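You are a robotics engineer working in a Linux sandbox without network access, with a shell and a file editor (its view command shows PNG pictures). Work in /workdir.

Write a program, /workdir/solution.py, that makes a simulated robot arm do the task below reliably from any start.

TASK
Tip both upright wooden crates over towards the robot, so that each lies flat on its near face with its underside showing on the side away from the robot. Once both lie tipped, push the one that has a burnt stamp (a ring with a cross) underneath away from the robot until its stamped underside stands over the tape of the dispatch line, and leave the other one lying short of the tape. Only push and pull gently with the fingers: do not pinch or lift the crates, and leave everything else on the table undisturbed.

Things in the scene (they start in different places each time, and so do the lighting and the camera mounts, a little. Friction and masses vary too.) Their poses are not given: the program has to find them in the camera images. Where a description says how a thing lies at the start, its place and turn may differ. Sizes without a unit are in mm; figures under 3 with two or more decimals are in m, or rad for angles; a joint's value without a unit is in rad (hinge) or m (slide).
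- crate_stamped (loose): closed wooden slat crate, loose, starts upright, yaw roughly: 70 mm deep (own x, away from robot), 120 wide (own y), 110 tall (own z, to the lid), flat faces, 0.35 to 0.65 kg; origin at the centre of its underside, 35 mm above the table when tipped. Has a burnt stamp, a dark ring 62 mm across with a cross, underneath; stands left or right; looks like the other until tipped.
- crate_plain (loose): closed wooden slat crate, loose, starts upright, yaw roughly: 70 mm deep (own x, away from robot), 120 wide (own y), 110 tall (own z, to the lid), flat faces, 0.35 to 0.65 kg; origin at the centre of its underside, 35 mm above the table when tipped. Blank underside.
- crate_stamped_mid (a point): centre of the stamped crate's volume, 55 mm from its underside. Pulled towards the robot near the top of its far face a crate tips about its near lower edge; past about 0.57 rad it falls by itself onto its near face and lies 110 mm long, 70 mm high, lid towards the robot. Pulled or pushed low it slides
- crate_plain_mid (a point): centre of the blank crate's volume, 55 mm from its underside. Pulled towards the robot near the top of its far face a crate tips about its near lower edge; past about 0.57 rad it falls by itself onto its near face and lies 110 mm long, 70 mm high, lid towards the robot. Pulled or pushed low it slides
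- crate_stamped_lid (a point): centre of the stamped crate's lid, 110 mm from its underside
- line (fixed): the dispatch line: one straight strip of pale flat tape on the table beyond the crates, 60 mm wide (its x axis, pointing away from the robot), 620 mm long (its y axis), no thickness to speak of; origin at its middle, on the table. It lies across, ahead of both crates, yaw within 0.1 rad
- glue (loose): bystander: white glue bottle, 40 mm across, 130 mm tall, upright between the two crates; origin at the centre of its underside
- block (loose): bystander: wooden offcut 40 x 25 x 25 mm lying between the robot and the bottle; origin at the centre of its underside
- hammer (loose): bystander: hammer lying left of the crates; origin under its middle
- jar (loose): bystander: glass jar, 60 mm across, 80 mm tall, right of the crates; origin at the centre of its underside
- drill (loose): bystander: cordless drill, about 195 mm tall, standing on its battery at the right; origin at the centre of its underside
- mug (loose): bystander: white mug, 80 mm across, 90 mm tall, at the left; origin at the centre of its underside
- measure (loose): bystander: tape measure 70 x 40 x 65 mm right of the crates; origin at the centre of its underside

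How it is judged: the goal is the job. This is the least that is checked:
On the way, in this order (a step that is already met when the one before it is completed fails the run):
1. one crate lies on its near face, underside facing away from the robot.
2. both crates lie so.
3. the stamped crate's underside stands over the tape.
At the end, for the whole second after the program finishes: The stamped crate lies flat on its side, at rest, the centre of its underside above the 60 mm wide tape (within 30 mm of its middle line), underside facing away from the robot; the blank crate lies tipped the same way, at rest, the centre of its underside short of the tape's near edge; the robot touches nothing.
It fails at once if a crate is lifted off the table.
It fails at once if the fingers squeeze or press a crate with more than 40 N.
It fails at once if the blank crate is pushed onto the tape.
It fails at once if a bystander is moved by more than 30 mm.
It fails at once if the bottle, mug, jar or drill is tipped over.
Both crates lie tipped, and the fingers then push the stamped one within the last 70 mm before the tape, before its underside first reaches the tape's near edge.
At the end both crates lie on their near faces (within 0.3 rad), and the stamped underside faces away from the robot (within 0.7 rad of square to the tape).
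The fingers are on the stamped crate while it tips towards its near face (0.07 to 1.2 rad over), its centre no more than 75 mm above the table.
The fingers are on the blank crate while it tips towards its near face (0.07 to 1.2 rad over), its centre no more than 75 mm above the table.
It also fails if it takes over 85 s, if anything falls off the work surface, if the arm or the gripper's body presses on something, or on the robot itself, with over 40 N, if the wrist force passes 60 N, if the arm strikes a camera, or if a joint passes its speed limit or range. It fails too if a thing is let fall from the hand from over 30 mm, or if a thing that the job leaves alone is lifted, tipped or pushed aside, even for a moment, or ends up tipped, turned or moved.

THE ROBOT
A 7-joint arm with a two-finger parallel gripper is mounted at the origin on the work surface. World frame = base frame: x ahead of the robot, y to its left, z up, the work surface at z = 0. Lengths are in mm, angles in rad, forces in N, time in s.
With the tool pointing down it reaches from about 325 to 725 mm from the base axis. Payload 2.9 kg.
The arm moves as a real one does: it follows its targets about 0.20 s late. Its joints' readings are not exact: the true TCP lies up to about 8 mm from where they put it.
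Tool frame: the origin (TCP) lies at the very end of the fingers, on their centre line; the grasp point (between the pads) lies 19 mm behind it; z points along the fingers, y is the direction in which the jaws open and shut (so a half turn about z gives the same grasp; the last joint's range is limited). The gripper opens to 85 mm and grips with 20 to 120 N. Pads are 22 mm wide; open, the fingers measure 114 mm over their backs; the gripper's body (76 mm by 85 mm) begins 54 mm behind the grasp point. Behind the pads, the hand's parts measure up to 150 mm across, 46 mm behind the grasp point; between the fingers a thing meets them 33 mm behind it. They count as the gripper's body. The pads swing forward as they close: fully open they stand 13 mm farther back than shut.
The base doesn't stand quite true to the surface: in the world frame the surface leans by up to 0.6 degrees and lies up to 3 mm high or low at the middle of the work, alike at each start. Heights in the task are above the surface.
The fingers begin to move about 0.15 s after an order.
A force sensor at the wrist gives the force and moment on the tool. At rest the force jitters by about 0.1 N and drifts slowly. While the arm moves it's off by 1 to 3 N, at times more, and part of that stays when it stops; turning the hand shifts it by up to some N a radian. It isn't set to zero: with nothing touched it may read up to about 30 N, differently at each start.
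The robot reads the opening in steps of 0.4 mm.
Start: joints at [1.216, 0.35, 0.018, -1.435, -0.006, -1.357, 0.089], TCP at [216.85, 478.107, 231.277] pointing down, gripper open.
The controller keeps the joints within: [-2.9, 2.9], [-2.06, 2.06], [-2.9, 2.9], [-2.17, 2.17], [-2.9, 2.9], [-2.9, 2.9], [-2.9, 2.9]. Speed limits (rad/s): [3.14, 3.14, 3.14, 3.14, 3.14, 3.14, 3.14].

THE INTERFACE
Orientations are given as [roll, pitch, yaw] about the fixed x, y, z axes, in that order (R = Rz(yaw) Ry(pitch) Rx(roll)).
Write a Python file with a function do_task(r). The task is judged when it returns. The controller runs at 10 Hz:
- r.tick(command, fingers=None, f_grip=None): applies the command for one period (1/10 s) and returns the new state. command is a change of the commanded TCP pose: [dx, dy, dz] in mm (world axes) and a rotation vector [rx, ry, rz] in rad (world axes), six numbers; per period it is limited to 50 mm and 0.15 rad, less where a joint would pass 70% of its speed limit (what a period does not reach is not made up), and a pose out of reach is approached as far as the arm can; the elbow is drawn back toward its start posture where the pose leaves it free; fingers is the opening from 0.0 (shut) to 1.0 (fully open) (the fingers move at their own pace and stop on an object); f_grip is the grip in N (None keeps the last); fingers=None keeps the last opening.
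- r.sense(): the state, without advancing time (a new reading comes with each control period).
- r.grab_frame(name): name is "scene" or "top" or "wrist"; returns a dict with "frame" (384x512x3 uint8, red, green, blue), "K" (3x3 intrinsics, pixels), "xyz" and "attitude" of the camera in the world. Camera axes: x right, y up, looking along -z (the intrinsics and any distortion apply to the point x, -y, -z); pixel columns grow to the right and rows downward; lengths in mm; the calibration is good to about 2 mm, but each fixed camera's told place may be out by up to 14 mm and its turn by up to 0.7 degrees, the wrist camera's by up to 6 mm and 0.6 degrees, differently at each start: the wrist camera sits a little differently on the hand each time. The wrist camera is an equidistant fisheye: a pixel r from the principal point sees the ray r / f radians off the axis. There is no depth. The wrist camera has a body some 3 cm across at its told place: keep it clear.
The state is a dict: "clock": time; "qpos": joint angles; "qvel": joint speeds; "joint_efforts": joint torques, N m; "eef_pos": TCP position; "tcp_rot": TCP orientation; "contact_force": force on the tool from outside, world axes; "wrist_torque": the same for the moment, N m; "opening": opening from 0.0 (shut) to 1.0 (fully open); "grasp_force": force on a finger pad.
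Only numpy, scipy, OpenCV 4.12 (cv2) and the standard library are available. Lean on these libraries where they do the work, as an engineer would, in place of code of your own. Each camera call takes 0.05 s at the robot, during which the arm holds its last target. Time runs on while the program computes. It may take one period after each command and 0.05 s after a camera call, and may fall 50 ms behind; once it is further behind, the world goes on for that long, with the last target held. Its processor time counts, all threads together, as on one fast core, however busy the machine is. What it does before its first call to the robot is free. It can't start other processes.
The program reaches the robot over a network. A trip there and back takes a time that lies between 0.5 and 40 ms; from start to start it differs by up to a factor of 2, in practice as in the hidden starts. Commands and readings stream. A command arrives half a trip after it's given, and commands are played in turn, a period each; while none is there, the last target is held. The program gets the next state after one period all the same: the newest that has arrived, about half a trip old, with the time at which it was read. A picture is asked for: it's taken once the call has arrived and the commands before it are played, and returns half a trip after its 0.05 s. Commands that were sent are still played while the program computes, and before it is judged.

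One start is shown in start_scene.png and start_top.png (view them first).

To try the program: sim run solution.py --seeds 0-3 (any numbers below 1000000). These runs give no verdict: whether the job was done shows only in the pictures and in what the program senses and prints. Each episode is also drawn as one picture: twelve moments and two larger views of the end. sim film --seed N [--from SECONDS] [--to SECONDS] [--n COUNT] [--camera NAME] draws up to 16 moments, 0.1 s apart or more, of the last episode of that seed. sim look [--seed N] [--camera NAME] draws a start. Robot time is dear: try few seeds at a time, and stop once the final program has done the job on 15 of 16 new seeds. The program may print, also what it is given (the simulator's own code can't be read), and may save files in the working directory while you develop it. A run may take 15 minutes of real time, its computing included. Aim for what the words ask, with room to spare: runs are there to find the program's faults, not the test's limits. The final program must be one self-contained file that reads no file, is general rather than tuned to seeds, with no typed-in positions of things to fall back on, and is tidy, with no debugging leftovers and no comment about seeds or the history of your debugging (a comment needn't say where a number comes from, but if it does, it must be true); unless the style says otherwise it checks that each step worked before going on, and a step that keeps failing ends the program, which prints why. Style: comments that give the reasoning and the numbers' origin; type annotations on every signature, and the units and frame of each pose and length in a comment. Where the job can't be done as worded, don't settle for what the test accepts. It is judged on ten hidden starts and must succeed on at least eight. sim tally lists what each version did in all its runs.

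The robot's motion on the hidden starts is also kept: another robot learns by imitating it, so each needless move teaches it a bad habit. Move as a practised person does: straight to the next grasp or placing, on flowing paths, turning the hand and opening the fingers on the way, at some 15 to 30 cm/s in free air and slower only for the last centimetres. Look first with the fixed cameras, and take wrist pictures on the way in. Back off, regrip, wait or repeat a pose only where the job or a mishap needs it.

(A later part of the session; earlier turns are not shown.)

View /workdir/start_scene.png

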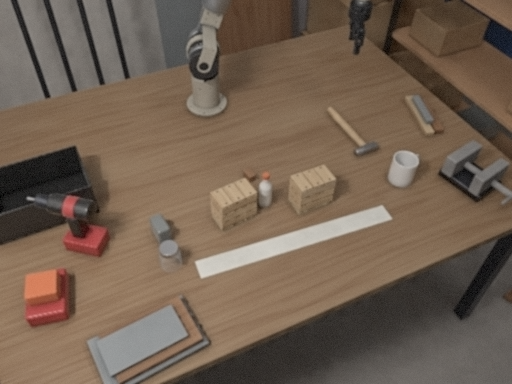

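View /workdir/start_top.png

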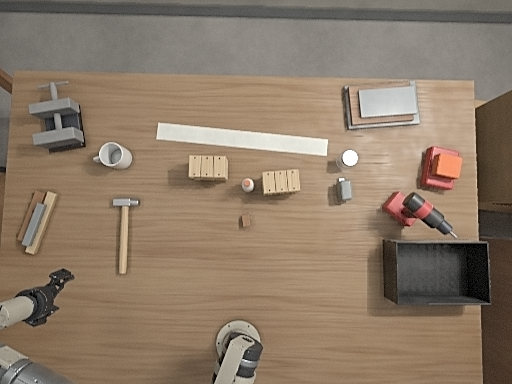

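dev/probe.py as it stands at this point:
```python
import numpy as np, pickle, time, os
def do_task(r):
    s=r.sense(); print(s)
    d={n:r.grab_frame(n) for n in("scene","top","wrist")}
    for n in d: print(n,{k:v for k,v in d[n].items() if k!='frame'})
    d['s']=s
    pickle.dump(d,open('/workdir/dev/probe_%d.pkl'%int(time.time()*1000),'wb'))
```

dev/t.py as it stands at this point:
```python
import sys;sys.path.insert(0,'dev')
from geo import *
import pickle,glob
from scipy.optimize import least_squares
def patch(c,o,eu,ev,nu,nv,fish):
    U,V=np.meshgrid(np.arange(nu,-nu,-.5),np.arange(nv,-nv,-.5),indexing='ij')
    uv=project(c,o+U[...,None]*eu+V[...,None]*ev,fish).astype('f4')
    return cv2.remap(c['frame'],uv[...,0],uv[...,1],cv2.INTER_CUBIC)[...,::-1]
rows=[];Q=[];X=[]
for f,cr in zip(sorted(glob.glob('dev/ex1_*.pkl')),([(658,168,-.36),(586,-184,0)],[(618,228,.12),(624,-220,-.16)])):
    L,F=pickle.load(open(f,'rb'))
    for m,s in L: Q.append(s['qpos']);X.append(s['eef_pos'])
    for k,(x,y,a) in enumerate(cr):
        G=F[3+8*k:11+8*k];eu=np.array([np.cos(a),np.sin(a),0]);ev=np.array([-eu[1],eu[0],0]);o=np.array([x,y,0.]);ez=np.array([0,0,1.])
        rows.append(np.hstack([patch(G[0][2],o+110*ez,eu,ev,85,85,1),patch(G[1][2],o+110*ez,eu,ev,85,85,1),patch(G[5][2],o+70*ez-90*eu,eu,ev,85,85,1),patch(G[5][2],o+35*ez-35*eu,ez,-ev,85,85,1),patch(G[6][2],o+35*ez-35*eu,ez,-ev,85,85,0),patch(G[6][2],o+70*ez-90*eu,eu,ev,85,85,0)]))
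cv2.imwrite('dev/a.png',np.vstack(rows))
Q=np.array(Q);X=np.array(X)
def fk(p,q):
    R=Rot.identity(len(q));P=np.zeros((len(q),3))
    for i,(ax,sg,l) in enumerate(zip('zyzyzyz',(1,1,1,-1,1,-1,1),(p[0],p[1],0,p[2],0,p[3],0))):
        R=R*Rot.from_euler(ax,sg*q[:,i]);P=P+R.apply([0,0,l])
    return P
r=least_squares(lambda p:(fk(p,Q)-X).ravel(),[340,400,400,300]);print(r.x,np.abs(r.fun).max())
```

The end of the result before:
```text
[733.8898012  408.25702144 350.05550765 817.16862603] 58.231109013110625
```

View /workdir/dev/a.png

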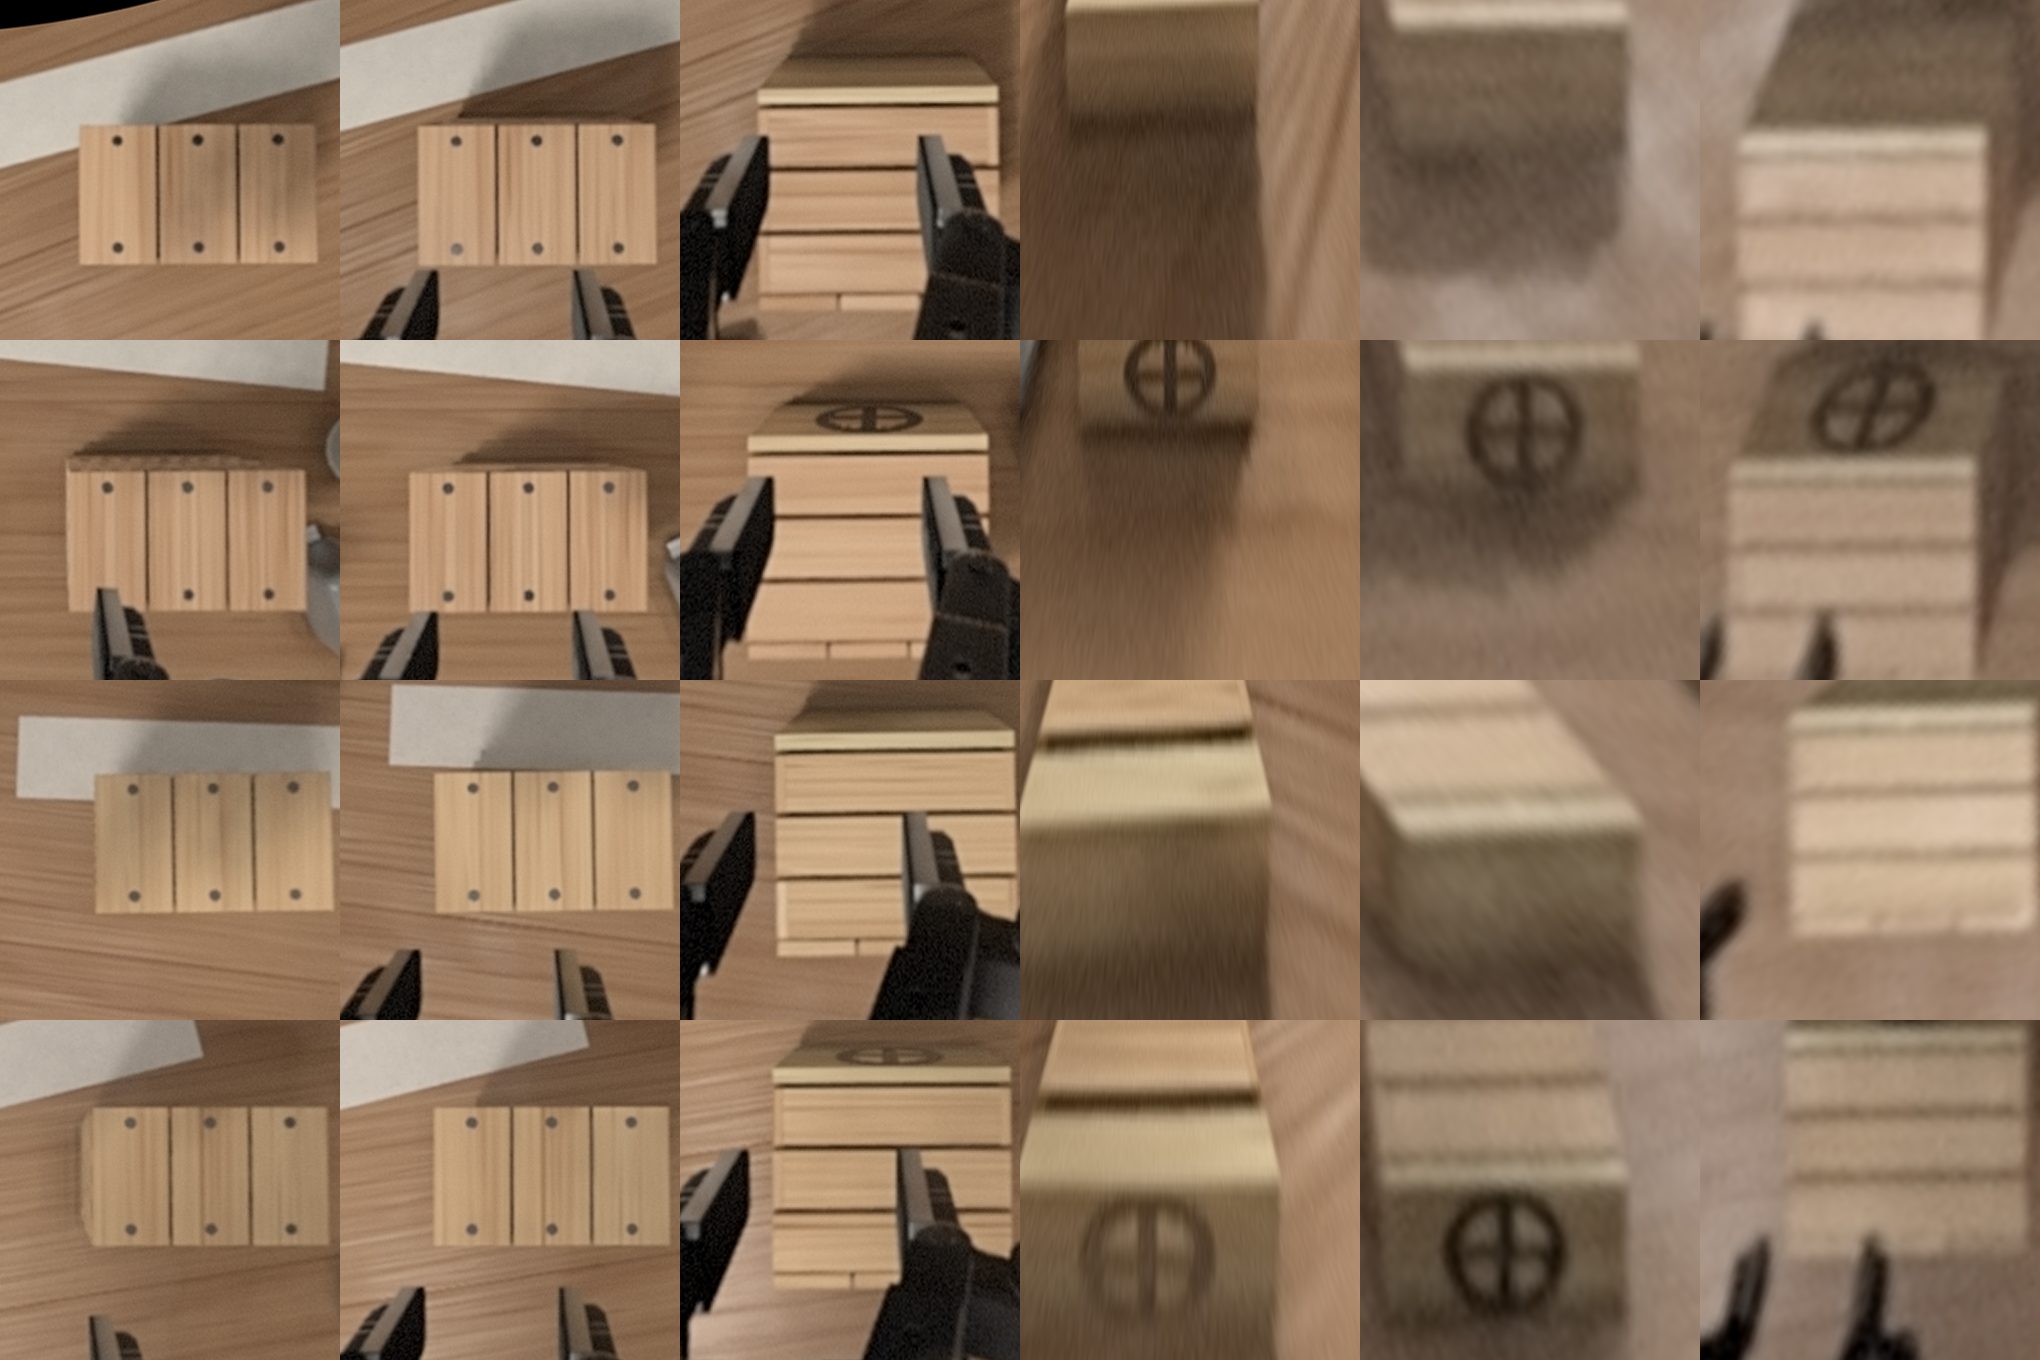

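```bash
cd /workdir; cat > solution.py <<'E'
"""Tip two crates towards the robot, then push the stamped one onto the dispatch tape.

The top camera gives the layout, the wrist camera corrects each crate's pose on the way in
and checks each step, and the scene camera, which faces the undersides, finds the stamp.
A crate tips or slides under 2 to 4 N, no more than the wrist sensor is off by in motion,
so contacts are placed by vision and the force only guards against collisions.

Units are mm, rad, s and N. "World" is the base frame. A Pose is a frame on the table;
(u, v) are coordinates in such a frame, u away from the robot and v to the left.
"""
from collections import deque
from functools import lru_cache
from typing import Any, Callable, NamedTuple, Sequence

import cv2
import numpy as np
from scipy.interpolate import BPoly
from scipy.spatial.transform import Rotation

cv2.setNumThreads(1)  # all threads' time counts, and the images are small

# Sizes from the task description, mm.
DEPTH, WIDTH, HEIGHT = 70.0, 120.0, 110.0  # upright crate
TAPE_WIDTH, TAPE_LENGTH = 60.0, 620.0
PAD_HALF = 11.0  # from the TCP to the narrow side of the pads, which does the pushing

# A hand pose is [x, y, z, yaw, lean]: the TCP in the world (mm), the heading of the hand
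# (rad), and how far the fingers point ahead of straight down along that heading (rad).
# The start pose is the robot's documented one; its yaw follows from the start joints.
START = np.array([216.85, 478.107, 231.277, 1.145, 0.0])
LEAN = 0.1  # rad; adds some 30 mm of reach, needed behind the farthest crates
# The fingers stand side by side, 51 mm apart, on one face of the crate. They cannot pinch
# it that way, and two contacts keep it from slewing.
OPENING = 0.6

# TCP heights above the table and gaps, mm. Aim and height are each good to about 10 mm.
TRAVEL_Z = 170.0  # 40 above the bottle, the tallest thing under the hand's path
HOOK_Z = 88.0  # 22 below the lid: high enough to tip the crate rather than drag it
PUSH_Z = 42.0  # above the block and the hammer, and keeps the knuckles above the bottle's body
GAP = 20.0  # left between pads and crate while the fingers come down
LET_GO = 0.85  # rad of tilt to follow: the crate falls by itself past 0.57
FAST, DOWN, TOUCH = 250.0, 150.0, 80.0  # mm/s: in free air, beside a crate, in contact

PERIOD = 0.1  # s, the controller's
BUMP = 25.0  # N: well above a crate's resistance plus sensor error, well below the 40 N limit
TRIES = 3  # attempts at any one step
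ON_TAPE = 15.0  # mm from the tape's middle line that counts as done: half of what is allowed

Array = np.ndarray
Picture = dict[str, Any]  # what grab_frame returns, plus "fisheye"


class Failure(Exception):
    """A step cannot be completed; the message says why."""


class Pose(NamedTuple):
    """A frame on the table: origin x, y in the world (mm) and heading of its u axis (rad)."""

    x: float
    y: float
    yaw: float

    def world(self, u: Any, v: Any) -> tuple[Any, Any]:
        """World x, y (mm) of the point or points u, v (mm) of this frame."""
        c, s = np.cos(self.yaw), np.sin(self.yaw)
        return self.x + c * u - s * v, self.y + s * u + c * v

    def local(self, x: Any, y: Any) -> tuple[Any, Any]:
        """u, v (mm) in this frame of the world point or points x, y (mm)."""
        return Pose(0.0, 0.0, -self.yaw).world(x - self.x, y - self.y)

    def ahead(self, u: float) -> "Pose":
        """This frame moved u (mm) along its heading."""
        return Pose(*self.world(u, 0.0), self.yaw)

    def shifted(self, by: Array) -> "Pose":
        """This frame moved by world [dx, dy] (mm)."""
        return Pose(self.x + by[0], self.y + by[1], self.yaw)

    def hand(self, u: float, z: float) -> Array:
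        """The hand pose square to this frame, its TCP at u on the axis and z high (mm)."""
        return np.array([*self.world(u, 0.0), z, self.yaw, LEAN])


# ---------------------------------------------------------------------------- vision

# Centre and half extents (mm, world) of the part of the table searched for things.
WORK_AREA, WORK_REACH = Pose(600.0, 0.0, 0.0), (260.0, 480.0)


class Pattern(NamedTuple):
    """A flat thing's look, for template matching in a picture resampled onto its plane."""

    draw: Callable[[Array, Array], Array]  # expected feature value at its own u, v (mm)
    feature: Callable[[Array, float], Array]  # from an RGB image and its mm per pixel
    half: tuple[float, float]  # half extents of the template in u and v, mm
    step: float  # mm per pixel
    min_score: float  # correlation below which the thing counts as not there


def grid(half: tuple[float, float], step: float) -> tuple[Array, Array]:
    """Coordinates u (by row) and v (by column), mm, of an image centred on a frame."""
    nu, nv = (int(h / step) for h in half)
    u, v = np.mgrid[-nu:nu + 1, -nv:nv + 1].astype(np.float32) * step
    return u, v


def resample(pic: Picture, x: Array, y: Array, z: Any) -> Array:
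    """The picture's colours at the world points x, y, z (mm), as an image of their shape."""
    axes = Rotation.from_euler("xyz", pic["attitude"]).as_matrix() * [1, -1, -1]
    ray = (np.stack(np.broadcast_arrays(x, y, z), axis=-1) - pic["xyz"]) @ axes
    off_axis = np.hypot(ray[..., 0], ray[..., 1]) + 1e-9
    scale = np.arctan2(off_axis, ray[..., 2]) / off_axis if pic["fisheye"] else 1 / ray[..., 2]
    pixel = ray[..., :2] * scale[..., None] * np.diag(pic["K"])[:2] + pic["K"][:2, 2]
    return cv2.remap(pic["frame"], pixel.astype(np.float32), None, cv2.INTER_LINEAR,
                     borderMode=cv2.BORDER_REPLICATE)


def disc(diameter: float, step: float) -> Array:
    """A round morphology kernel of this diameter (mm) at step mm per pixel."""
    size = int(diameter / step) | 1
    return cv2.getStructuringElement(cv2.MORPH_ELLIPSE, (size, size))


def dark_marks(image: Array, step: float, width: float = 12.0) -> Array:
    """Dark marks narrower than width (mm). Shadows, edges and the fingers give little."""
    # The logarithm makes contrast independent of lighting; the 30 damps noise in the dark.
    level = np.log(cv2.cvtColor(image, cv2.COLOR_RGB2GRAY).astype(np.float32) + 30.0)
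    return np.minimum(cv2.morphologyEx(level, cv2.MORPH_BLACKHAT, disc(width, step)), 0.4)


def greyness(image: Array, step: float) -> Array:
    """1 on white or grey things and 0 on wood, in light or shadow alike."""
    rgb = cv2.GaussianBlur(image.astype(np.float32), (0, 0), 2.0 / step)
    warmth = (rgb[..., 0] - rgb[..., 2]) / (rgb.sum(axis=2) + 1.0)
    # Most of the image is table, so the median is wood's warmth in this light.
    return np.clip(2.0 - 3.0 * warmth / np.median(warmth), 0.0, 1.0)


def stroke(distance: Array, sigma: float) -> Array:
    """A soft line or dot: 1 at distance 0, fading over sigma (mm)."""
    return np.exp(-0.5 * (distance / sigma) ** 2)


# The places of gaps, nails and the stamp's strokes (mm) were measured in wrist pictures.
def draw_lid(u: Array, v: Array) -> Array:
    """An upright crate's lid about its centre: two gaps between slats, and six nails."""
    nails = sum(stroke(np.hypot(abs(u) - 27.0, v - row), 2.5) for row in (-40.0, 0.0, 40.0))
    return stroke(abs(v) - 20.0, 1.6) * (abs(u) < DEPTH / 2) + 1.3 * nails


def draw_side(u: Array, v: Array) -> Array:
    """A tipped crate's upper face about its centre: four gaps, the inner two deeper."""
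    return (stroke(abs(u) - 15.8, 1.6) + 0.8 * stroke(abs(u) - 47.3, 1.6)) * (abs(v) < WIDTH / 2)


def draw_stamp(u: Array, v: Array) -> Array:
    """The burnt ring and cross about their centre."""
    radius = np.hypot(u, v)
    cross = stroke(np.minimum(abs(u), abs(v)), 3.5) * (radius < 27.5)
    return np.maximum(stroke(radius - 27.5, 3.5), cross)


def draw_tape(u: Array, v: Array) -> Array:
    """The tape about its middle, with edges 4 mm soft."""
    inside = np.minimum(TAPE_WIDTH / 2 - abs(u), TAPE_LENGTH / 2 - abs(v))
    return np.clip(0.5 + inside / 4.0, 0.0, 1.0)


LID = Pattern(draw_lid, dark_marks, (48.0, 60.0), 2.0, 0.4)
SIDE = Pattern(draw_side, dark_marks, (66.0, 74.0), 1.5, 0.35)
TAPE = Pattern(draw_tape, greyness, (80.0, 330.0), 3.0, 0.6)


@lru_cache(maxsize=None)
def templates(pattern: Pattern, turn: float) -> list[tuple[float, Array]]:
    """The pattern drawn at yaws within +-turn (rad), a pixel apart at its ends."""
    u, v = grid(pattern.half, pattern.step)
    n = int(np.ceil(turn * max(pattern.half) / pattern.step))
    return [(yaw, pattern.draw(*Pose(0.0, 0.0, yaw).local(u, v)).astype(np.float32))
            for yaw in np.linspace(-turn, turn, 2 * n + 1)]


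def find(pic: Picture, pattern: Pattern, z: float, near: Pose, reach: tuple[float, float],
         turn: float, count: int = 1) -> list[Pose]:
    """World poses of up to count matches of the pattern lying level at height z (mm).

    They are sought within reach (mm in u and v) and turn (rad) of the world pose near.
    """
    u, v = grid(np.add(pattern.half, reach), pattern.step)
    image = pattern.feature(resample(pic, *near.world(u, v), z), pattern.step)
    bank = templates(pattern, turn)
    scores = np.array([cv2.matchTemplate(image, t, cv2.TM_CCOEFF_NORMED) for _, t in bank])
    u, v = (np.indices(scores.shape[1:]).T - np.array(scores.shape[1:]) // 2).T * pattern.step
    found = []
    while len(found) < count and scores.max() >= pattern.min_score:
        k, i, j = np.unravel_index(scores.argmax(), scores.shape)
        found.append(Pose(*near.world(u[i, j], v[i, j]), near.yaw + bank[k][0]))
        scores[:, np.hypot(u - u[i, j], v - v[i, j]) < WIDTH] = 0.0  # crates cannot overlap
    return found


def stamp_score(scene: Picture, lying: Pose) -> float:
    """Correlation of the stamp with the underside of the crate whose centre is at lying."""
    # The scene camera's errors (14 mm, 0.7 degrees at 1.5 m) come to 32 mm, and to 50 mm
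    # upwards, where the face is foreshortened: search that far around the 62 mm ring.
    step = 2.0
    up, v = grid((34.0 + 50.0, 34.0 + 40.0), step)
    image = resample(scene, *lying.world(HEIGHT / 2, v), DEPTH / 2 + up)
    stamp = draw_stamp(*grid((34.0, 34.0), step)).astype(np.float32)
    marks = dark_marks(image, step, width=22.0)
    return float(cv2.matchTemplate(marks, stamp, cv2.TM_CCOEFF_NORMED).max())


class Layout:
    """The table as the top camera sees it: world poses, all off by that camera's error."""

    STEP = 3.0  # mm per pixel of the clearance map, about the camera's own resolution
    CRATE_TURN, TAPE_TURN = 0.6, 0.13  # rad of yaw searched

    def __init__(self, top: Picture) -> None:
        lids = find(top, LID, HEIGHT, WORK_AREA, (140.0, 330.0), self.CRATE_TURN, count=2)
        tapes = find(top, TAPE, 0.0, WORK_AREA.ahead(100.0), (120.0, 120.0), self.TAPE_TURN)
        if len(lids) < 2 or not tapes:
            raise Failure(f"the top camera shows {len(lids)} upright crates and {len(tapes)} tapes")
        self.crates = sorted(lids, key=lambda lid: -lid.y)  # left first: the arm starts there
        self.tape = tapes[0]

        # Whatever can stand beside a pushed crate (bottle, jar, mug, measure, hammer head)
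        # is white or grey. Map it at half a lying crate's height to halve the parallax.
        x, y = WORK_AREA.world(*grid(WORK_REACH, self.STEP))
        things = greyness(resample(top, x, y, DEPTH / 2), self.STEP) > 0.4
        eye = top["xyz"]
        to_table = eye[2] / (eye[2] - DEPTH / 2)
        u, v = self.tape.local(eye[0] + (x - eye[0]) * to_table, eye[1] + (y - eye[1]) * to_table)
        things &= (abs(u) > TAPE_WIDTH / 2 + 5.0) | (abs(v) > TAPE_LENGTH / 2 + 5.0)
        things = cv2.morphologyEx(things.astype(np.uint8), cv2.MORPH_OPEN, disc(9.0, self.STEP))
        outside, inside = (cv2.distanceTransform(m, cv2.DIST_L2, 5) for m in (1 - things, things))
        self.distance = (outside - inside) * self.STEP

    def clearance(self, x: Array, y: Array) -> Array:
        """Distance (mm) from the points x, y (mm, as this camera sees them) to a bystander."""
        cells = [np.clip(np.rint(c / self.STEP).astype(int) + n // 2, 0, n - 1)
                 for c, n in zip(WORK_AREA.local(x, y), self.distance.shape)]
        return self.distance[cells[0], cells[1]]


# ---------------------------------------------------------------------------- motion

def orientation(hand: Array) -> Rotation:
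    """The tool's orientation in the world for a hand pose."""
    return Rotation.from_euler("xyz", [np.pi, -hand[4], hand[3]])


class Arm:
    """Streams hand poses to the robot so that one move runs on into the next."""

    def __init__(self, robot: Any) -> None:
        self.robot = robot
        self.state = robot.sense()
        self.zero_force = self.state["contact_force"]
        self.goal = self.sent = START  # hand poses: last one asked for, last one commanded
        # Averaging the last three goals ramps the speed over 0.3 s and rounds corners.
        self.recent = deque([START] * 3, maxlen=3)

    def look(self, camera: str) -> Picture:
        """A picture from the named camera."""
        return {**self.robot.grab_frame(camera), "fisheye": camera == "wrist"}

    def send(self, hand: Array) -> None:
        """Command this hand pose for one period."""
        turn = (orientation(hand) * orientation(self.sent).inv()).as_rotvec()
        self.state = self.robot.tick(np.r_[hand[:3] - self.sent[:3], turn], OPENING)
        self.sent = hand

    def step(self, goal: Array) -> None:
        """Head for this hand pose for one period; give way and stop on a collision."""
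        self.goal = goal
        self.recent.append(goal)
        self.send(np.mean(self.recent, axis=0))
        force = self.state["contact_force"] - self.zero_force
        size = np.linalg.norm(force)
        if size > BUMP:
            self.send(np.r_[self.state["eef_pos"] + 10.0 * force / size, self.sent[3:]])
            raise Failure(f"the hand ran into something ({size:.0f} N)")

    def follow(self, path: Sequence[Array], speed: float) -> None:
        """Go through these hand poses at speed (mm/s), without stopping at the end."""
        poses = np.array([self.goal, *path])
        legs = np.diff(poses, axis=0)
        # Turning is held to 1 rad/s, inside the controller's 0.15 rad per period.
        times = np.maximum(np.linalg.norm(legs[:, :3], axis=1) / speed, abs(legs[:, 3]) / 1.0)
        times = np.r_[0.0, np.cumsum(times)]
        for t in np.linspace(0.0, times[-1], max(1, round(times[-1] / PERIOD)) + 1)[1:]:
            self.step(np.array([np.interp(t, times, column) for column in poses.T]))

    def curve(self, controls: Sequence[Array], speed: float) -> None:
        """Follow the Bezier curve from here with these control hand poses at speed (mm/s)."""
        bezier = BPoly(np.array([self.goal, *controls])[:, None, :], [0.0, 1.0])
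        self.follow(bezier(np.linspace(0.0, 1.0, 25)[1:]), speed)

    def approach(self, hand: Array, short: float) -> None:
        """Head straight for a hand pose until short (mm) of it, leaving room to curve on."""
        left = np.linalg.norm(hand[:3] - self.goal[:3])
        if left > short:
            self.follow([hand + (self.goal - hand) * short / left], FAST)

    def settle(self, periods: int) -> None:
        """Keep the goal for some periods, to let the lagging arm catch up."""
        for _ in range(periods):
            self.step(self.goal)


# ---------------------------------------------------------------------------- the job

NEAR, NEAR_TURN = (50.0, 50.0), 0.2  # mm and rad searched around a crate's expected pose


def locate(arm: Arm, pattern: Pattern, z: float, near: Pose) -> Pose:
    """World pose of a crate face at height z (mm), from a wrist picture taken in passing.

    Only if that fails does the arm come to rest, to search farther around near (world).
    """
    found = find(arm.look("wrist"), pattern, z, near, NEAR, NEAR_TURN)
    if not found:
        arm.settle(5)
        found = find(arm.look("wrist"), pattern, z, near, (120.0, 80.0), Layout.CRATE_TURN)
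    if not found:
        raise Failure(f"the wrist camera finds no crate near x={near.x:.0f}, y={near.y:.0f} mm")
    return found[0]


def tipping_arc(upright: Pose) -> list[Array]:
    """Hand poses that carry the touched spot on the far face round the near lower edge.

    Rising with the spot, the pads' friction helps to tip the crate. Pulling level, it would
    hold the far side down and drag the crate along.
    """
    return [upright.hand(-DEPTH / 2 + DEPTH * np.cos(a) - HOOK_Z * np.sin(a) + PAD_HALF,
                         DEPTH * np.sin(a) + HOOK_Z * np.cos(a))
            for a in np.linspace(0.0, LET_GO, 12)]


def tip(arm: Arm, seen: Pose) -> tuple[Pose, Array]:
    """Tip the crate that the top camera shows at seen.

    Returns the world pose of the lying crate's centre, and the shift [dx, dy] (mm) from the
    top camera's positions around there to the arm's.
    """
    behind = DEPTH / 2 + PAD_HALF + GAP
    upright, shift = seen, None
    for _ in range(TRIES):
        over = upright.hand(10.0, TRAVEL_Z)  # on the way here the fingers do not hide the lid
        arm.approach(over, short=25.0)
        upright = locate(arm, LID, HEIGHT, upright)
        if shift is None:
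            shift = np.subtract(upright[:2], seen[:2])
        arm.curve([over, upright.hand(behind, TRAVEL_Z), upright.hand(behind, HEIGHT + 20.0)], FAST * 0.8)
        arm.follow([upright.hand(behind, HOOK_Z)], DOWN)
        arm.follow(tipping_arc(upright), TOUCH)

        # The crate lands while the hand rises to clear the bottle.
        arm.curve([upright.hand(-55.0, HEIGHT + 10.0), upright.hand(-55.0, TRAVEL_Z)], DOWN)
        arm.settle(1)
        expected = upright.ahead(-(DEPTH + HEIGHT) / 2)
        lying = find(arm.look("wrist"), SIDE, DEPTH, expected, NEAR, NEAR_TURN)
        if not lying:  # it may still be rocking
            arm.settle(5)
            lying = find(arm.look("wrist"), SIDE, DEPTH, expected, NEAR, NEAR_TURN)
        if lying:
            return lying[0], shift
        print("The crate did not tip; trying again.")
    raise Failure(f"a crate still stands after {TRIES} pulls")


def which_is_stamped(arm: Arm, lying: Sequence[Pose]) -> int:
    """Index of the stamped one among the two lying crates (world poses of their centres)."""
    for _ in range(TRIES):
        scene = arm.look("scene")
        scores = [stamp_score(scene, crate) for crate in lying]
        if max(scores) > 0.4 and abs(scores[0] - scores[1]) > 0.12:
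            return int(np.argmax(scores))
        arm.settle(3)
    raise Failure(f"neither underside clearly bears the stamp (scores {np.round(scores, 2)})")


def plan_push(layout: Layout, lying: Pose) -> list[Pose]:
    """Poses of the crate's centre, from lying until its underside is on the tape's middle.

    All are as the top camera sees them. Of the arcs that two fingers can steer, this takes
    the one that best keeps off the bystanders and the tape's ends and arrives square.
    """
    # An arc turns by `bend` (rad/mm) and drifts sideways by `drift` (mm/mm). With the crate
    # resting on its corners, that needs the push to act corner^2 * bend + 55 * drift off
    # centre. The pads reach out to 33 mm; 18 leaves room for error in their aim.
    corner = np.hypot(HEIGHT, WIDTH) / 2
    bend, drift = np.mgrid[-0.003:0.003:25j, -0.2:0.2:9j].reshape(2, -1, 1)
    steerable = abs(corner ** 2 * bend + HEIGHT / 2 * drift)[:, 0] <= 18.0
    bend, drift = bend[steerable], drift[steerable]

    def roll_out(length: Array) -> Pose:
        """Each arc (row) over its length (mm), as one Pose of arrays."""
        run = length * np.linspace(0.0, 1.0, 16)
        chord = run * np.sinc(bend * run / (2 * np.pi))
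        x, y = Pose(lying.x, lying.y, lying.yaw + bend * run / 2).world(chord, drift * chord)
        return Pose(x, y, lying.yaw + bend * run)

    length = np.zeros_like(bend)
    for _ in range(6):  # the arcs run nearly square to the tape, so this converges fast
        arcs = roll_out(length)
        across, along = layout.tape.local(*arcs.world(HEIGHT / 2, 0.0))
        length = length - across[:, -1:]

    # The outline is the crate's sides, drawn back 30 mm for the equally wide hand, and front.
    outline = [(u, v) for u in np.linspace(-HEIGHT / 2 - 30.0, HEIGHT / 2, 10)
               for v in (-WIDTH / 2, WIDTH / 2)] + [(HEIGHT / 2, v) for v in (-40, -20, 0, 20, 40)]
    room = np.min([layout.clearance(*arcs.world(u, v)) for u, v in outline], axis=0)
    crowding = np.maximum(30.0 - room, 0.0)  # mm short of a comfortable 30
    overhang = np.maximum(abs(along[:, -1]) - (TAPE_LENGTH - WIDTH) / 2, 0.0)  # mm past the end
    skew = (arcs.yaw[:, -1] - layout.tape.yaw) * WIDTH / 2  # mm, at the underside's ends
    sideways = (drift * length)[:, 0]  # mm
    cost = 4.0 * (crowding ** 2).mean(axis=1) + 0.3 * (overhang ** 2 + skew ** 2 + sideways ** 2)
    return [Pose(*p) for p in np.array(arcs)[:, cost.argmin()].T]


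def dispatch(arm: Arm, layout: Layout, lying: Pose, shift: Array) -> float:
    """Push the crate whose centre is at lying (world) onto the tape.

    shift (mm) is as tip() gives it. Returns how far (mm) the underside's centre ends up
    beyond the tape's middle line.
    """
    touch = -(HEIGHT / 2 + PAD_HALF)  # u of the TCP with the pads on the lid
    over = lying.hand(touch - GAP, TRAVEL_Z)
    arm.approach(over, short=15.0)
    lying = locate(arm, SIDE, DEPTH, lying)
    for _ in range(TRIES):
        path = [p.shifted(shift) for p in plan_push(layout, lying.shifted(-shift))]
        arm.curve([lying.hand(touch - GAP, arm.goal[2]), lying.hand(touch - GAP, DEPTH + 20.0)], FAST * 0.8)
        arm.follow([lying.hand(touch - GAP, PUSH_Z)], DOWN)
        arm.follow([p.hand(touch, PUSH_Z) for p in path], TOUCH)
        arm.settle(3)  # the lagging arm has to finish the push before it turns back

        # Let go backwards, then rise until the wrist camera sees the whole crate.
        arm.curve([path[-1].hand(touch - GAP, PUSH_Z), path[-1].hand(touch - GAP, HEIGHT)], DOWN)
        arm.settle(4)
        lying = locate(arm, SIDE, DEPTH, path[-1])
        across, along = layout.tape.shifted(shift).local(*lying.world(HEIGHT / 2, 0.0))
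        if across > TAPE_WIDTH / 2 or abs(along) > TAPE_LENGTH / 2:
            raise Failure("the stamped crate has run past the tape")
        if across > -ON_TAPE:
            return across
        print(f"The crate stopped {-across:.0f} mm short; pushing again.")
    raise Failure(f"the stamped crate is still short of the tape after {TRIES} pushes")


def do_task(r: Any) -> None:
    """Do the job with the robot r, or print why it could not be done."""
    # Drawing the templates costs no robot time before the first call to the robot.
    for pattern, turn in ((LID, Layout.CRATE_TURN), (TAPE, Layout.TAPE_TURN),
                          (LID, NEAR_TURN), (SIDE, NEAR_TURN)):
        templates(pattern, turn)
    arm = Arm(r)
    try:
        layout = Layout(arm.look("top"))
        lying, shifts = zip(*[tip(arm, crate) for crate in layout.crates])
        stamped = which_is_stamped(arm, lying)
        off = dispatch(arm, layout, lying[stamped], shifts[stamped])
        print(f"Done: the {('left', 'right')[stamped]} crate bears the stamp; "
              f"its underside is {off:+.0f} mm from the tape's middle line.")
    except Failure as why:
        print(f"Stopped: {why}.")
E
cat > dev/offline.py <<'E'
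import sys;sys.path[:0]=['/workdir','/workdir/dev']
import solution as S, numpy as np, cv2, pickle, glob, time
def best(pic,pat,z,near,reach,turn):
    lo,hi=0,1
    for _ in range(7):
        m=(lo+hi)/2
        if S.find(pic,pat._replace(min_score=m),z,near,reach,turn): lo=m
        else: hi=m
    return round(lo,2)
if __name__=='__main__':
  for f in sorted(glob.glob('dev/ex1_*.pkl')):
    L,F=pickle.load(open(f,'rb'));P=[{**x[2],'fisheye':x[1]=='wrist'} for x in F]
    S.Layout(P[2]);t=time.time();lay=S.Layout(P[2]);print('layout',time.time()-t,np.round(lay.crates,2),np.round(lay.tape,3))
    ly=[]
    for k,c in enumerate(lay.crates):
        G=P[3+8*k:11+8*k]
        for g in G[:2]:
            t=time.time();u=S.find(g,S.LID,110,c,S.NEAR,.2);print(np.round(u,2),time.time()-t,best(g,S.LID,110,c,S.NEAR,.2),'side on upright',best(g,S.SIDE,70,c.ahead(-40),S.NEAR,.2))
        e=u[0].ahead(-90)
        for g in G[4:6]:
            t=time.time();l=S.find(g,S.SIDE,70,e,S.NEAR,.2);print(' side',[np.round(e.local(*q[:2])+(q.yaw-e.yaw,),2) for q in l],time.time()-t,best(g,S.SIDE,70,e,S.NEAR,.2),'lid on lying',best(g,S.LID,110,e,S.NEAR,.2))
        ly.append(l[0])
    print([S.stamp_score(P[-2],l) for l in ly])
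    t=time.time();S.plan_push(lay,ly[0]);print(time.time()-t)
E
python3 dev/offline.py
cat > dev/looks.py <<'E'
from offline import *
K=np.array([[350.62,0,257.57],[0,350.62,189.95],[0,0,1]])
ims=[]
for s in range(6,46):
    pic=dict(frame=cv2.imread(f'dev/looks/top_{s}.png')[...,::-1].copy(),K=K,xyz=np.array([440,-55,1237.]),attitude=np.array([.092,.005,-1.587]),fisheye=False)
    lay=S.Layout(pic)
    sc=[best(pic,S.LID,110,c,(10,10),.6) for c in lay.crates]
    third=len(S.find(pic,S.LID._replace(min_score=.35),110,S.WORK_AREA,(140,330),.6,3))
    x,y=S.WORK_AREA.world(*S.grid(S.WORK_REACH,2.));im=S.resample(pic,x,y,35.)[...,::-1].copy()
    im[lay.clearance(x,y)<=0]//=np.array([1,3,3],'u1')
    def box(p,a,b,col):
        q=np.array([p.world(u,v) for u,v in((a,b),(a,-b),(-a,-b),(-a,b))]);cv2.polylines(im,[np.rint(np.c_[(q[:,1]+480)/2,(q[:,0]-340)/2]).astype('i4')],True,col)
    box(lay.tape,30,310,(0,160,0));o=[]
    for c in lay.crates:
        p=S.plan_push(lay,c.ahead(-90))
        for q in p[::5]: box(q,55,60,(0,0,255))
        room=min(lay.clearance(*q.world(np.r_[np.linspace(-55,55,20),np.linspace(-55,55,20)],np.r_[[60]*20,[-60]*20])).min() for q in p)
        o.append((round(c.yaw,2),round(p[-1].yaw-c.yaw,2),round(room),round(lay.tape.local(*p[-1].world(55,0))[1]),round(np.hypot(*c.world(66,0)))))
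    print(s,sc,third,best(pic,S.TAPE,0,lay.tape,(9,9),.13),np.array(o,float).tolist())
    im=im[::-1,::-1][20:240].copy();cv2.putText(im,str(s),(3,15),0,.6,(0,0,255),2);ims.append(im)
cv2.imwrite('dev/a.png',np.vstack([np.hstack(ims[i:i+4]) for i in range(0,20,4)]))
cv2.imwrite('dev/b.png',np.vstack([np.hstack(ims[i:i+4]) for i in range(20,40,4)]))
E
python3 dev/looks.py
```

View /workdir/dev/a.png

View /workdir/dev/b.png

```text
layout 0.34432196617126465 [[ 6.58e+02  1.68e+02 -3.70e-01]
 [ 5.86e+02 -1.86e+02  0.00e+00]] [ 7.30e+02 -1.50e+01 -1.04e-01]
[[ 6.4178e+02  1.5923e+02 -3.7000e-01]] 0.057285308837890625 0.6 side on upright 0.12
[[ 6.4178e+02  1.5923e+02 -3.7000e-01]] 0.055548906326293945 0.57 side on upright 0.12
 side [] 0.14009690284729004 0.22 lid on lying 0.18
 side [array([-3.  , -4.5 ,  0.02])] 0.13486552238464355 0.52 lid on lying 0.21
[[ 572. -192.    0.]] 0.05355072021484375 0.55 side on upright 0.17
[[ 570. -192.    0.]] 0.05422210693359375 0.53 side on upright 0.13
 side [] 0.1374678611755371 0.2 lid on lying 0.19
 side [array([-3. , -1.5,  0. ])] 0.14611530303955078 0.49 lid on lying 0.21
[0.3680092394351959, 0.7935998439788818]
0.004902362823486328
layout 0.3381023406982422 [[ 6.20e+02  2.28e+02  1.30e-01]
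 [ 6.24e+02 -2.20e+02 -1.70e-01]] [7.03e+02 4.80e+01 8.70e-02]
[[6.2491e+02 2.0646e+02 1.3000e-01]] 0.05458354949951172 0.82 side on upright 0.16
[[6.2491e+02 2.0646e+02 1.3000e-01]] 0.054715871810913086 0.7 side on upright 0.13
 side [array([30. , -1.5,  0. ])] 0.13687634468078613 0.49 lid on lying 0.21
 side [array([-1.5, -1.5,  0. ])] 0.1373593807220459 0.62 lid on lying 0.22
[[ 6.2857e+02 -2.4105e+02 -1.7000e-01]] 0.05474066734313965 0.78 side on upright 0.18
[[ 6.2857e+02 -2.4105e+02 -1.7000e-01]] 0.05413007736206055 0.77 side on upright 0.13
 side [array([ 3.e+01, -6.e+00,  2.e-02])] 0.13478636741638184 0.45 lid on lying 0.2
 side [array([-3., -3.,  0.])] 0.13619351387023926 0.59 lid on lying 0.23
[0.31376659870147705, 0.8845050930976868]
0.004602193832397461
6 [0.81, 0.8] 2 0.8 [[-0.23, 0.18, 41.0, 155.0, 750.0], [0.03, -0.1, 21.0, -235.0, 736.0]]
7 [0.74, 0.76] 2 0.98 [[-0.07, -0.04, 70.0, 152.0, 718.0], [-0.03, -0.07, 45.0, -229.0, 692.0]]
8 [0.8, 0.75] 2 0.93 [[-0.1, 0.09, 38.0, 162.0, 726.0], [-0.17, 0.17, 60.0, -249.0, 685.0]]
9 [0.66, 0.77] 2 0.98 [[-0.2, 0.15, 91.0, 179.0, 723.0], [-0.17, 0.12, 48.0, -241.0, 677.0]]
10 [0.79, 0.7] 3 0.96 [[-0.07, -0.04, 55.0, 149.0, 741.0], [0.23, -0.3, 42.0, -102.0, 735.0]]
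11 [0.71, 0.84] 2 0.98 [[-0.03, -0.06, 30.0, 229.0, 627.0], [-0.13, 0.03, 99.0, -185.0, 684.0]]
12 [0.63, 0.56] 2 0.98 [[0.1, -0.21, 81.0, 146.0, 687.0], [0.0, -0.11, 43.0, -140.0, 652.0]]
13 [0.77, 0.77] 2 0.99 [[0.1, -0.04, 120.0, 169.0, 674.0], [-0.2, 0.28, 33.0, -151.0, 628.0]]
14 [0.8, 0.8] 2 0.98 [[-0.07, 0.11, 87.0, 162.0, 657.0], [-0.2, 0.23, 32.0, -115.0, 722.0]]
15 [0.77, 0.76] 2 0.95 [[-0.03, -0.1, 73.0, 154.0, 686.0], [0.17, -0.27, 56.0, -127.0, 717.0]]
16 [0.62, 0.62] 2 0.98 [[0.07, -0.09, 78.0, 162.0, 650.0], [0.17, -0.21, 57.0, -133.0, 674.0]]
17 [0.81, 0.8] 2 0.97 [[-0.03, -0.04, 58.0, 159.0, 714.0], [-0.13, 0.08, 30.0, -246.0, 729.0]]
18 [0.82, 0.84] 2 0.88 [[-0.07, -0.04, 45.0, 138.0, 708.0], [0.23, -0.26, 99.0, -160.0, 740.0]]
19 [0.68, 0.62] 2 0.98 [[-0.07, -0.04, 74.0, 144.0, 679.0], [-0.1, 0.0, 81.0, -171.0, 603.0]]
20 [0.75, 0.79] 2 0.98 [[-0.1, 0.05, 66.0, 101.0, 689.0], [-0.13, 0.1, 48.0, -188.0, 674.0]]
21 [0.78, 0.82] 3 0.99 [[-0.23, 0.15, 29.0, 136.0, 701.0], [0.03, -0.12, 140.0, -135.0, 658.0]]
22 [0.7, 0.76] 2 0.98 [[0.27, -0.35, 60.0, 254.0, 710.0], [-0.17, 0.19, 96.0, -134.0, 653.0]]
23 [0.68, 0.71] 2 0.93 [[-0.17, 0.05, 95.0, 138.0, 690.0], [-0.17, 0.05, 42.0, -228.0, 748.0]]
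24 [0.65, 0.82] 2 0.95 [[-0.03, 0.13, 3.0, 206.0, 672.0], [-0.1, 0.05, 27.0, -108.0, 705.0]]
25 [0.77, 0.78] 2 0.98 [[0.17, -0.09, 57.0, 185.0, 661.0], [0.27, -0.18, 83.0, -97.0, 668.0]]
26 [0.66, 0.78] 2 0.92 [[-0.07, 0.06, 63.0, 238.0, 731.0], [-0.03, 0.05, 90.0, -160.0, 746.0]]
27 [0.6, 0.75] 2 0.95 [[0.0, -0.14, 63.0, 212.0, 717.0], [0.07, -0.19, 38.0, -100.0, 733.0]]
28 [0.74, 0.74] 2 0.95 [[0.0, -0.11, 90.0, 107.0, 633.0], [0.33, -0.31, 49.0, -131.0, 702.0]]
29 [0.78, 0.77] 3 0.84 [[0.2, -0.18, 30.0, 126.0, 631.0], [0.0, 0.0, 33.0, -99.0, 738.0]]
30 [0.7, 0.83] 2 0.98 [[-0.03, 0.04, 126.0, 169.0, 682.0], [0.13, -0.15, 44.0, -153.0, 681.0]]
31 [0.81, 0.82] 2 0.98 [[0.17, -0.22, 40.0, 146.0, 699.0], [-0.13, 0.08, 60.0, -135.0, 678.0]]
32 [0.67, 0.66] 2 0.98 [[-0.27, 0.31, 57.0, 90.0, 649.0], [0.03, 0.04, 84.0, -196.0, 752.0]]
33 [0.78, 0.66] 2 0.98 [[-0.17, 0.1, 95.0, 186.0, 681.0], [-0.1, 0.0, 49.0, -225.0, 694.0]]
34 [0.75, 0.7] 2 0.98 [[-0.23, 0.2, 48.0, 102.0, 671.0], [0.17, -0.21, 84.0, -170.0, 714.0]]
35 [0.8, 0.76] 3 0.98 [[0.23, -0.15, 84.0, 200.0, 623.0], [-0.13, 0.22, 30.0, -75.0, 642.0]]
36 [0.74, 0.81] 3 0.95 [[-0.2, 0.14, 83.0, 125.0, 652.0], [0.17, -0.22, 42.0, -162.0, 706.0]]
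37 [0.67, 0.66] 2 0.98 [[-0.17, 0.06, 36.0, 105.0, 605.0], [0.1, -0.09, 63.0, -254.0, 702.0]]
38 [0.8, 0.76] 2 0.99 [[0.07, -0.08, 81.0, 193.0, 698.0], [-0.3, 0.28, 70.0, -209.0, 693.0]]
39 [0.52, 0.64] 3 0.97 [[-0.07, 0.0, 51.0, 187.0, 723.0], [-0.03, -0.03, 72.0, -186.0, 701.0]]
40 [0.81, 0.77] 2 0.9 [[-0.2, 0.13, 66.0, 136.0, 659.0], [-0.07, -0.02, 61.0, -137.0, 727.0]]
41 [0.76, 0.76] 3 0.98 [[0.1, -0.05, 63.0, 130.0, 663.0], [0.1, -0.06, 66.0, -143.0, 632.0]]
42 [0.72, 0.8] 2 0.98 [[-0.03, 0.04, 114.0, 166.0, 698.0], [0.13, -0.13, 39.0, -140.0, 690.0]]
43 [0.77, 0.73] 2 0.97 [[0.2, -0.15, 111.0, 198.0, 695.0], [-0.17, 0.23, 39.0, -202.0, 659.0]]
44 [0.73, 0.74] 2 0.96 [[-0.03, 0.05, 72.0, 254.0, 701.0], [-0.07, 0.16, 54.0, -114.0, 659.0]]
45 [0.82, 0.75] 2 0.98 [[0.07, -0.04, 48.0, 183.0, 686.0], [0.13, -0.1, 84.0, -172.0, 665.0]]
```

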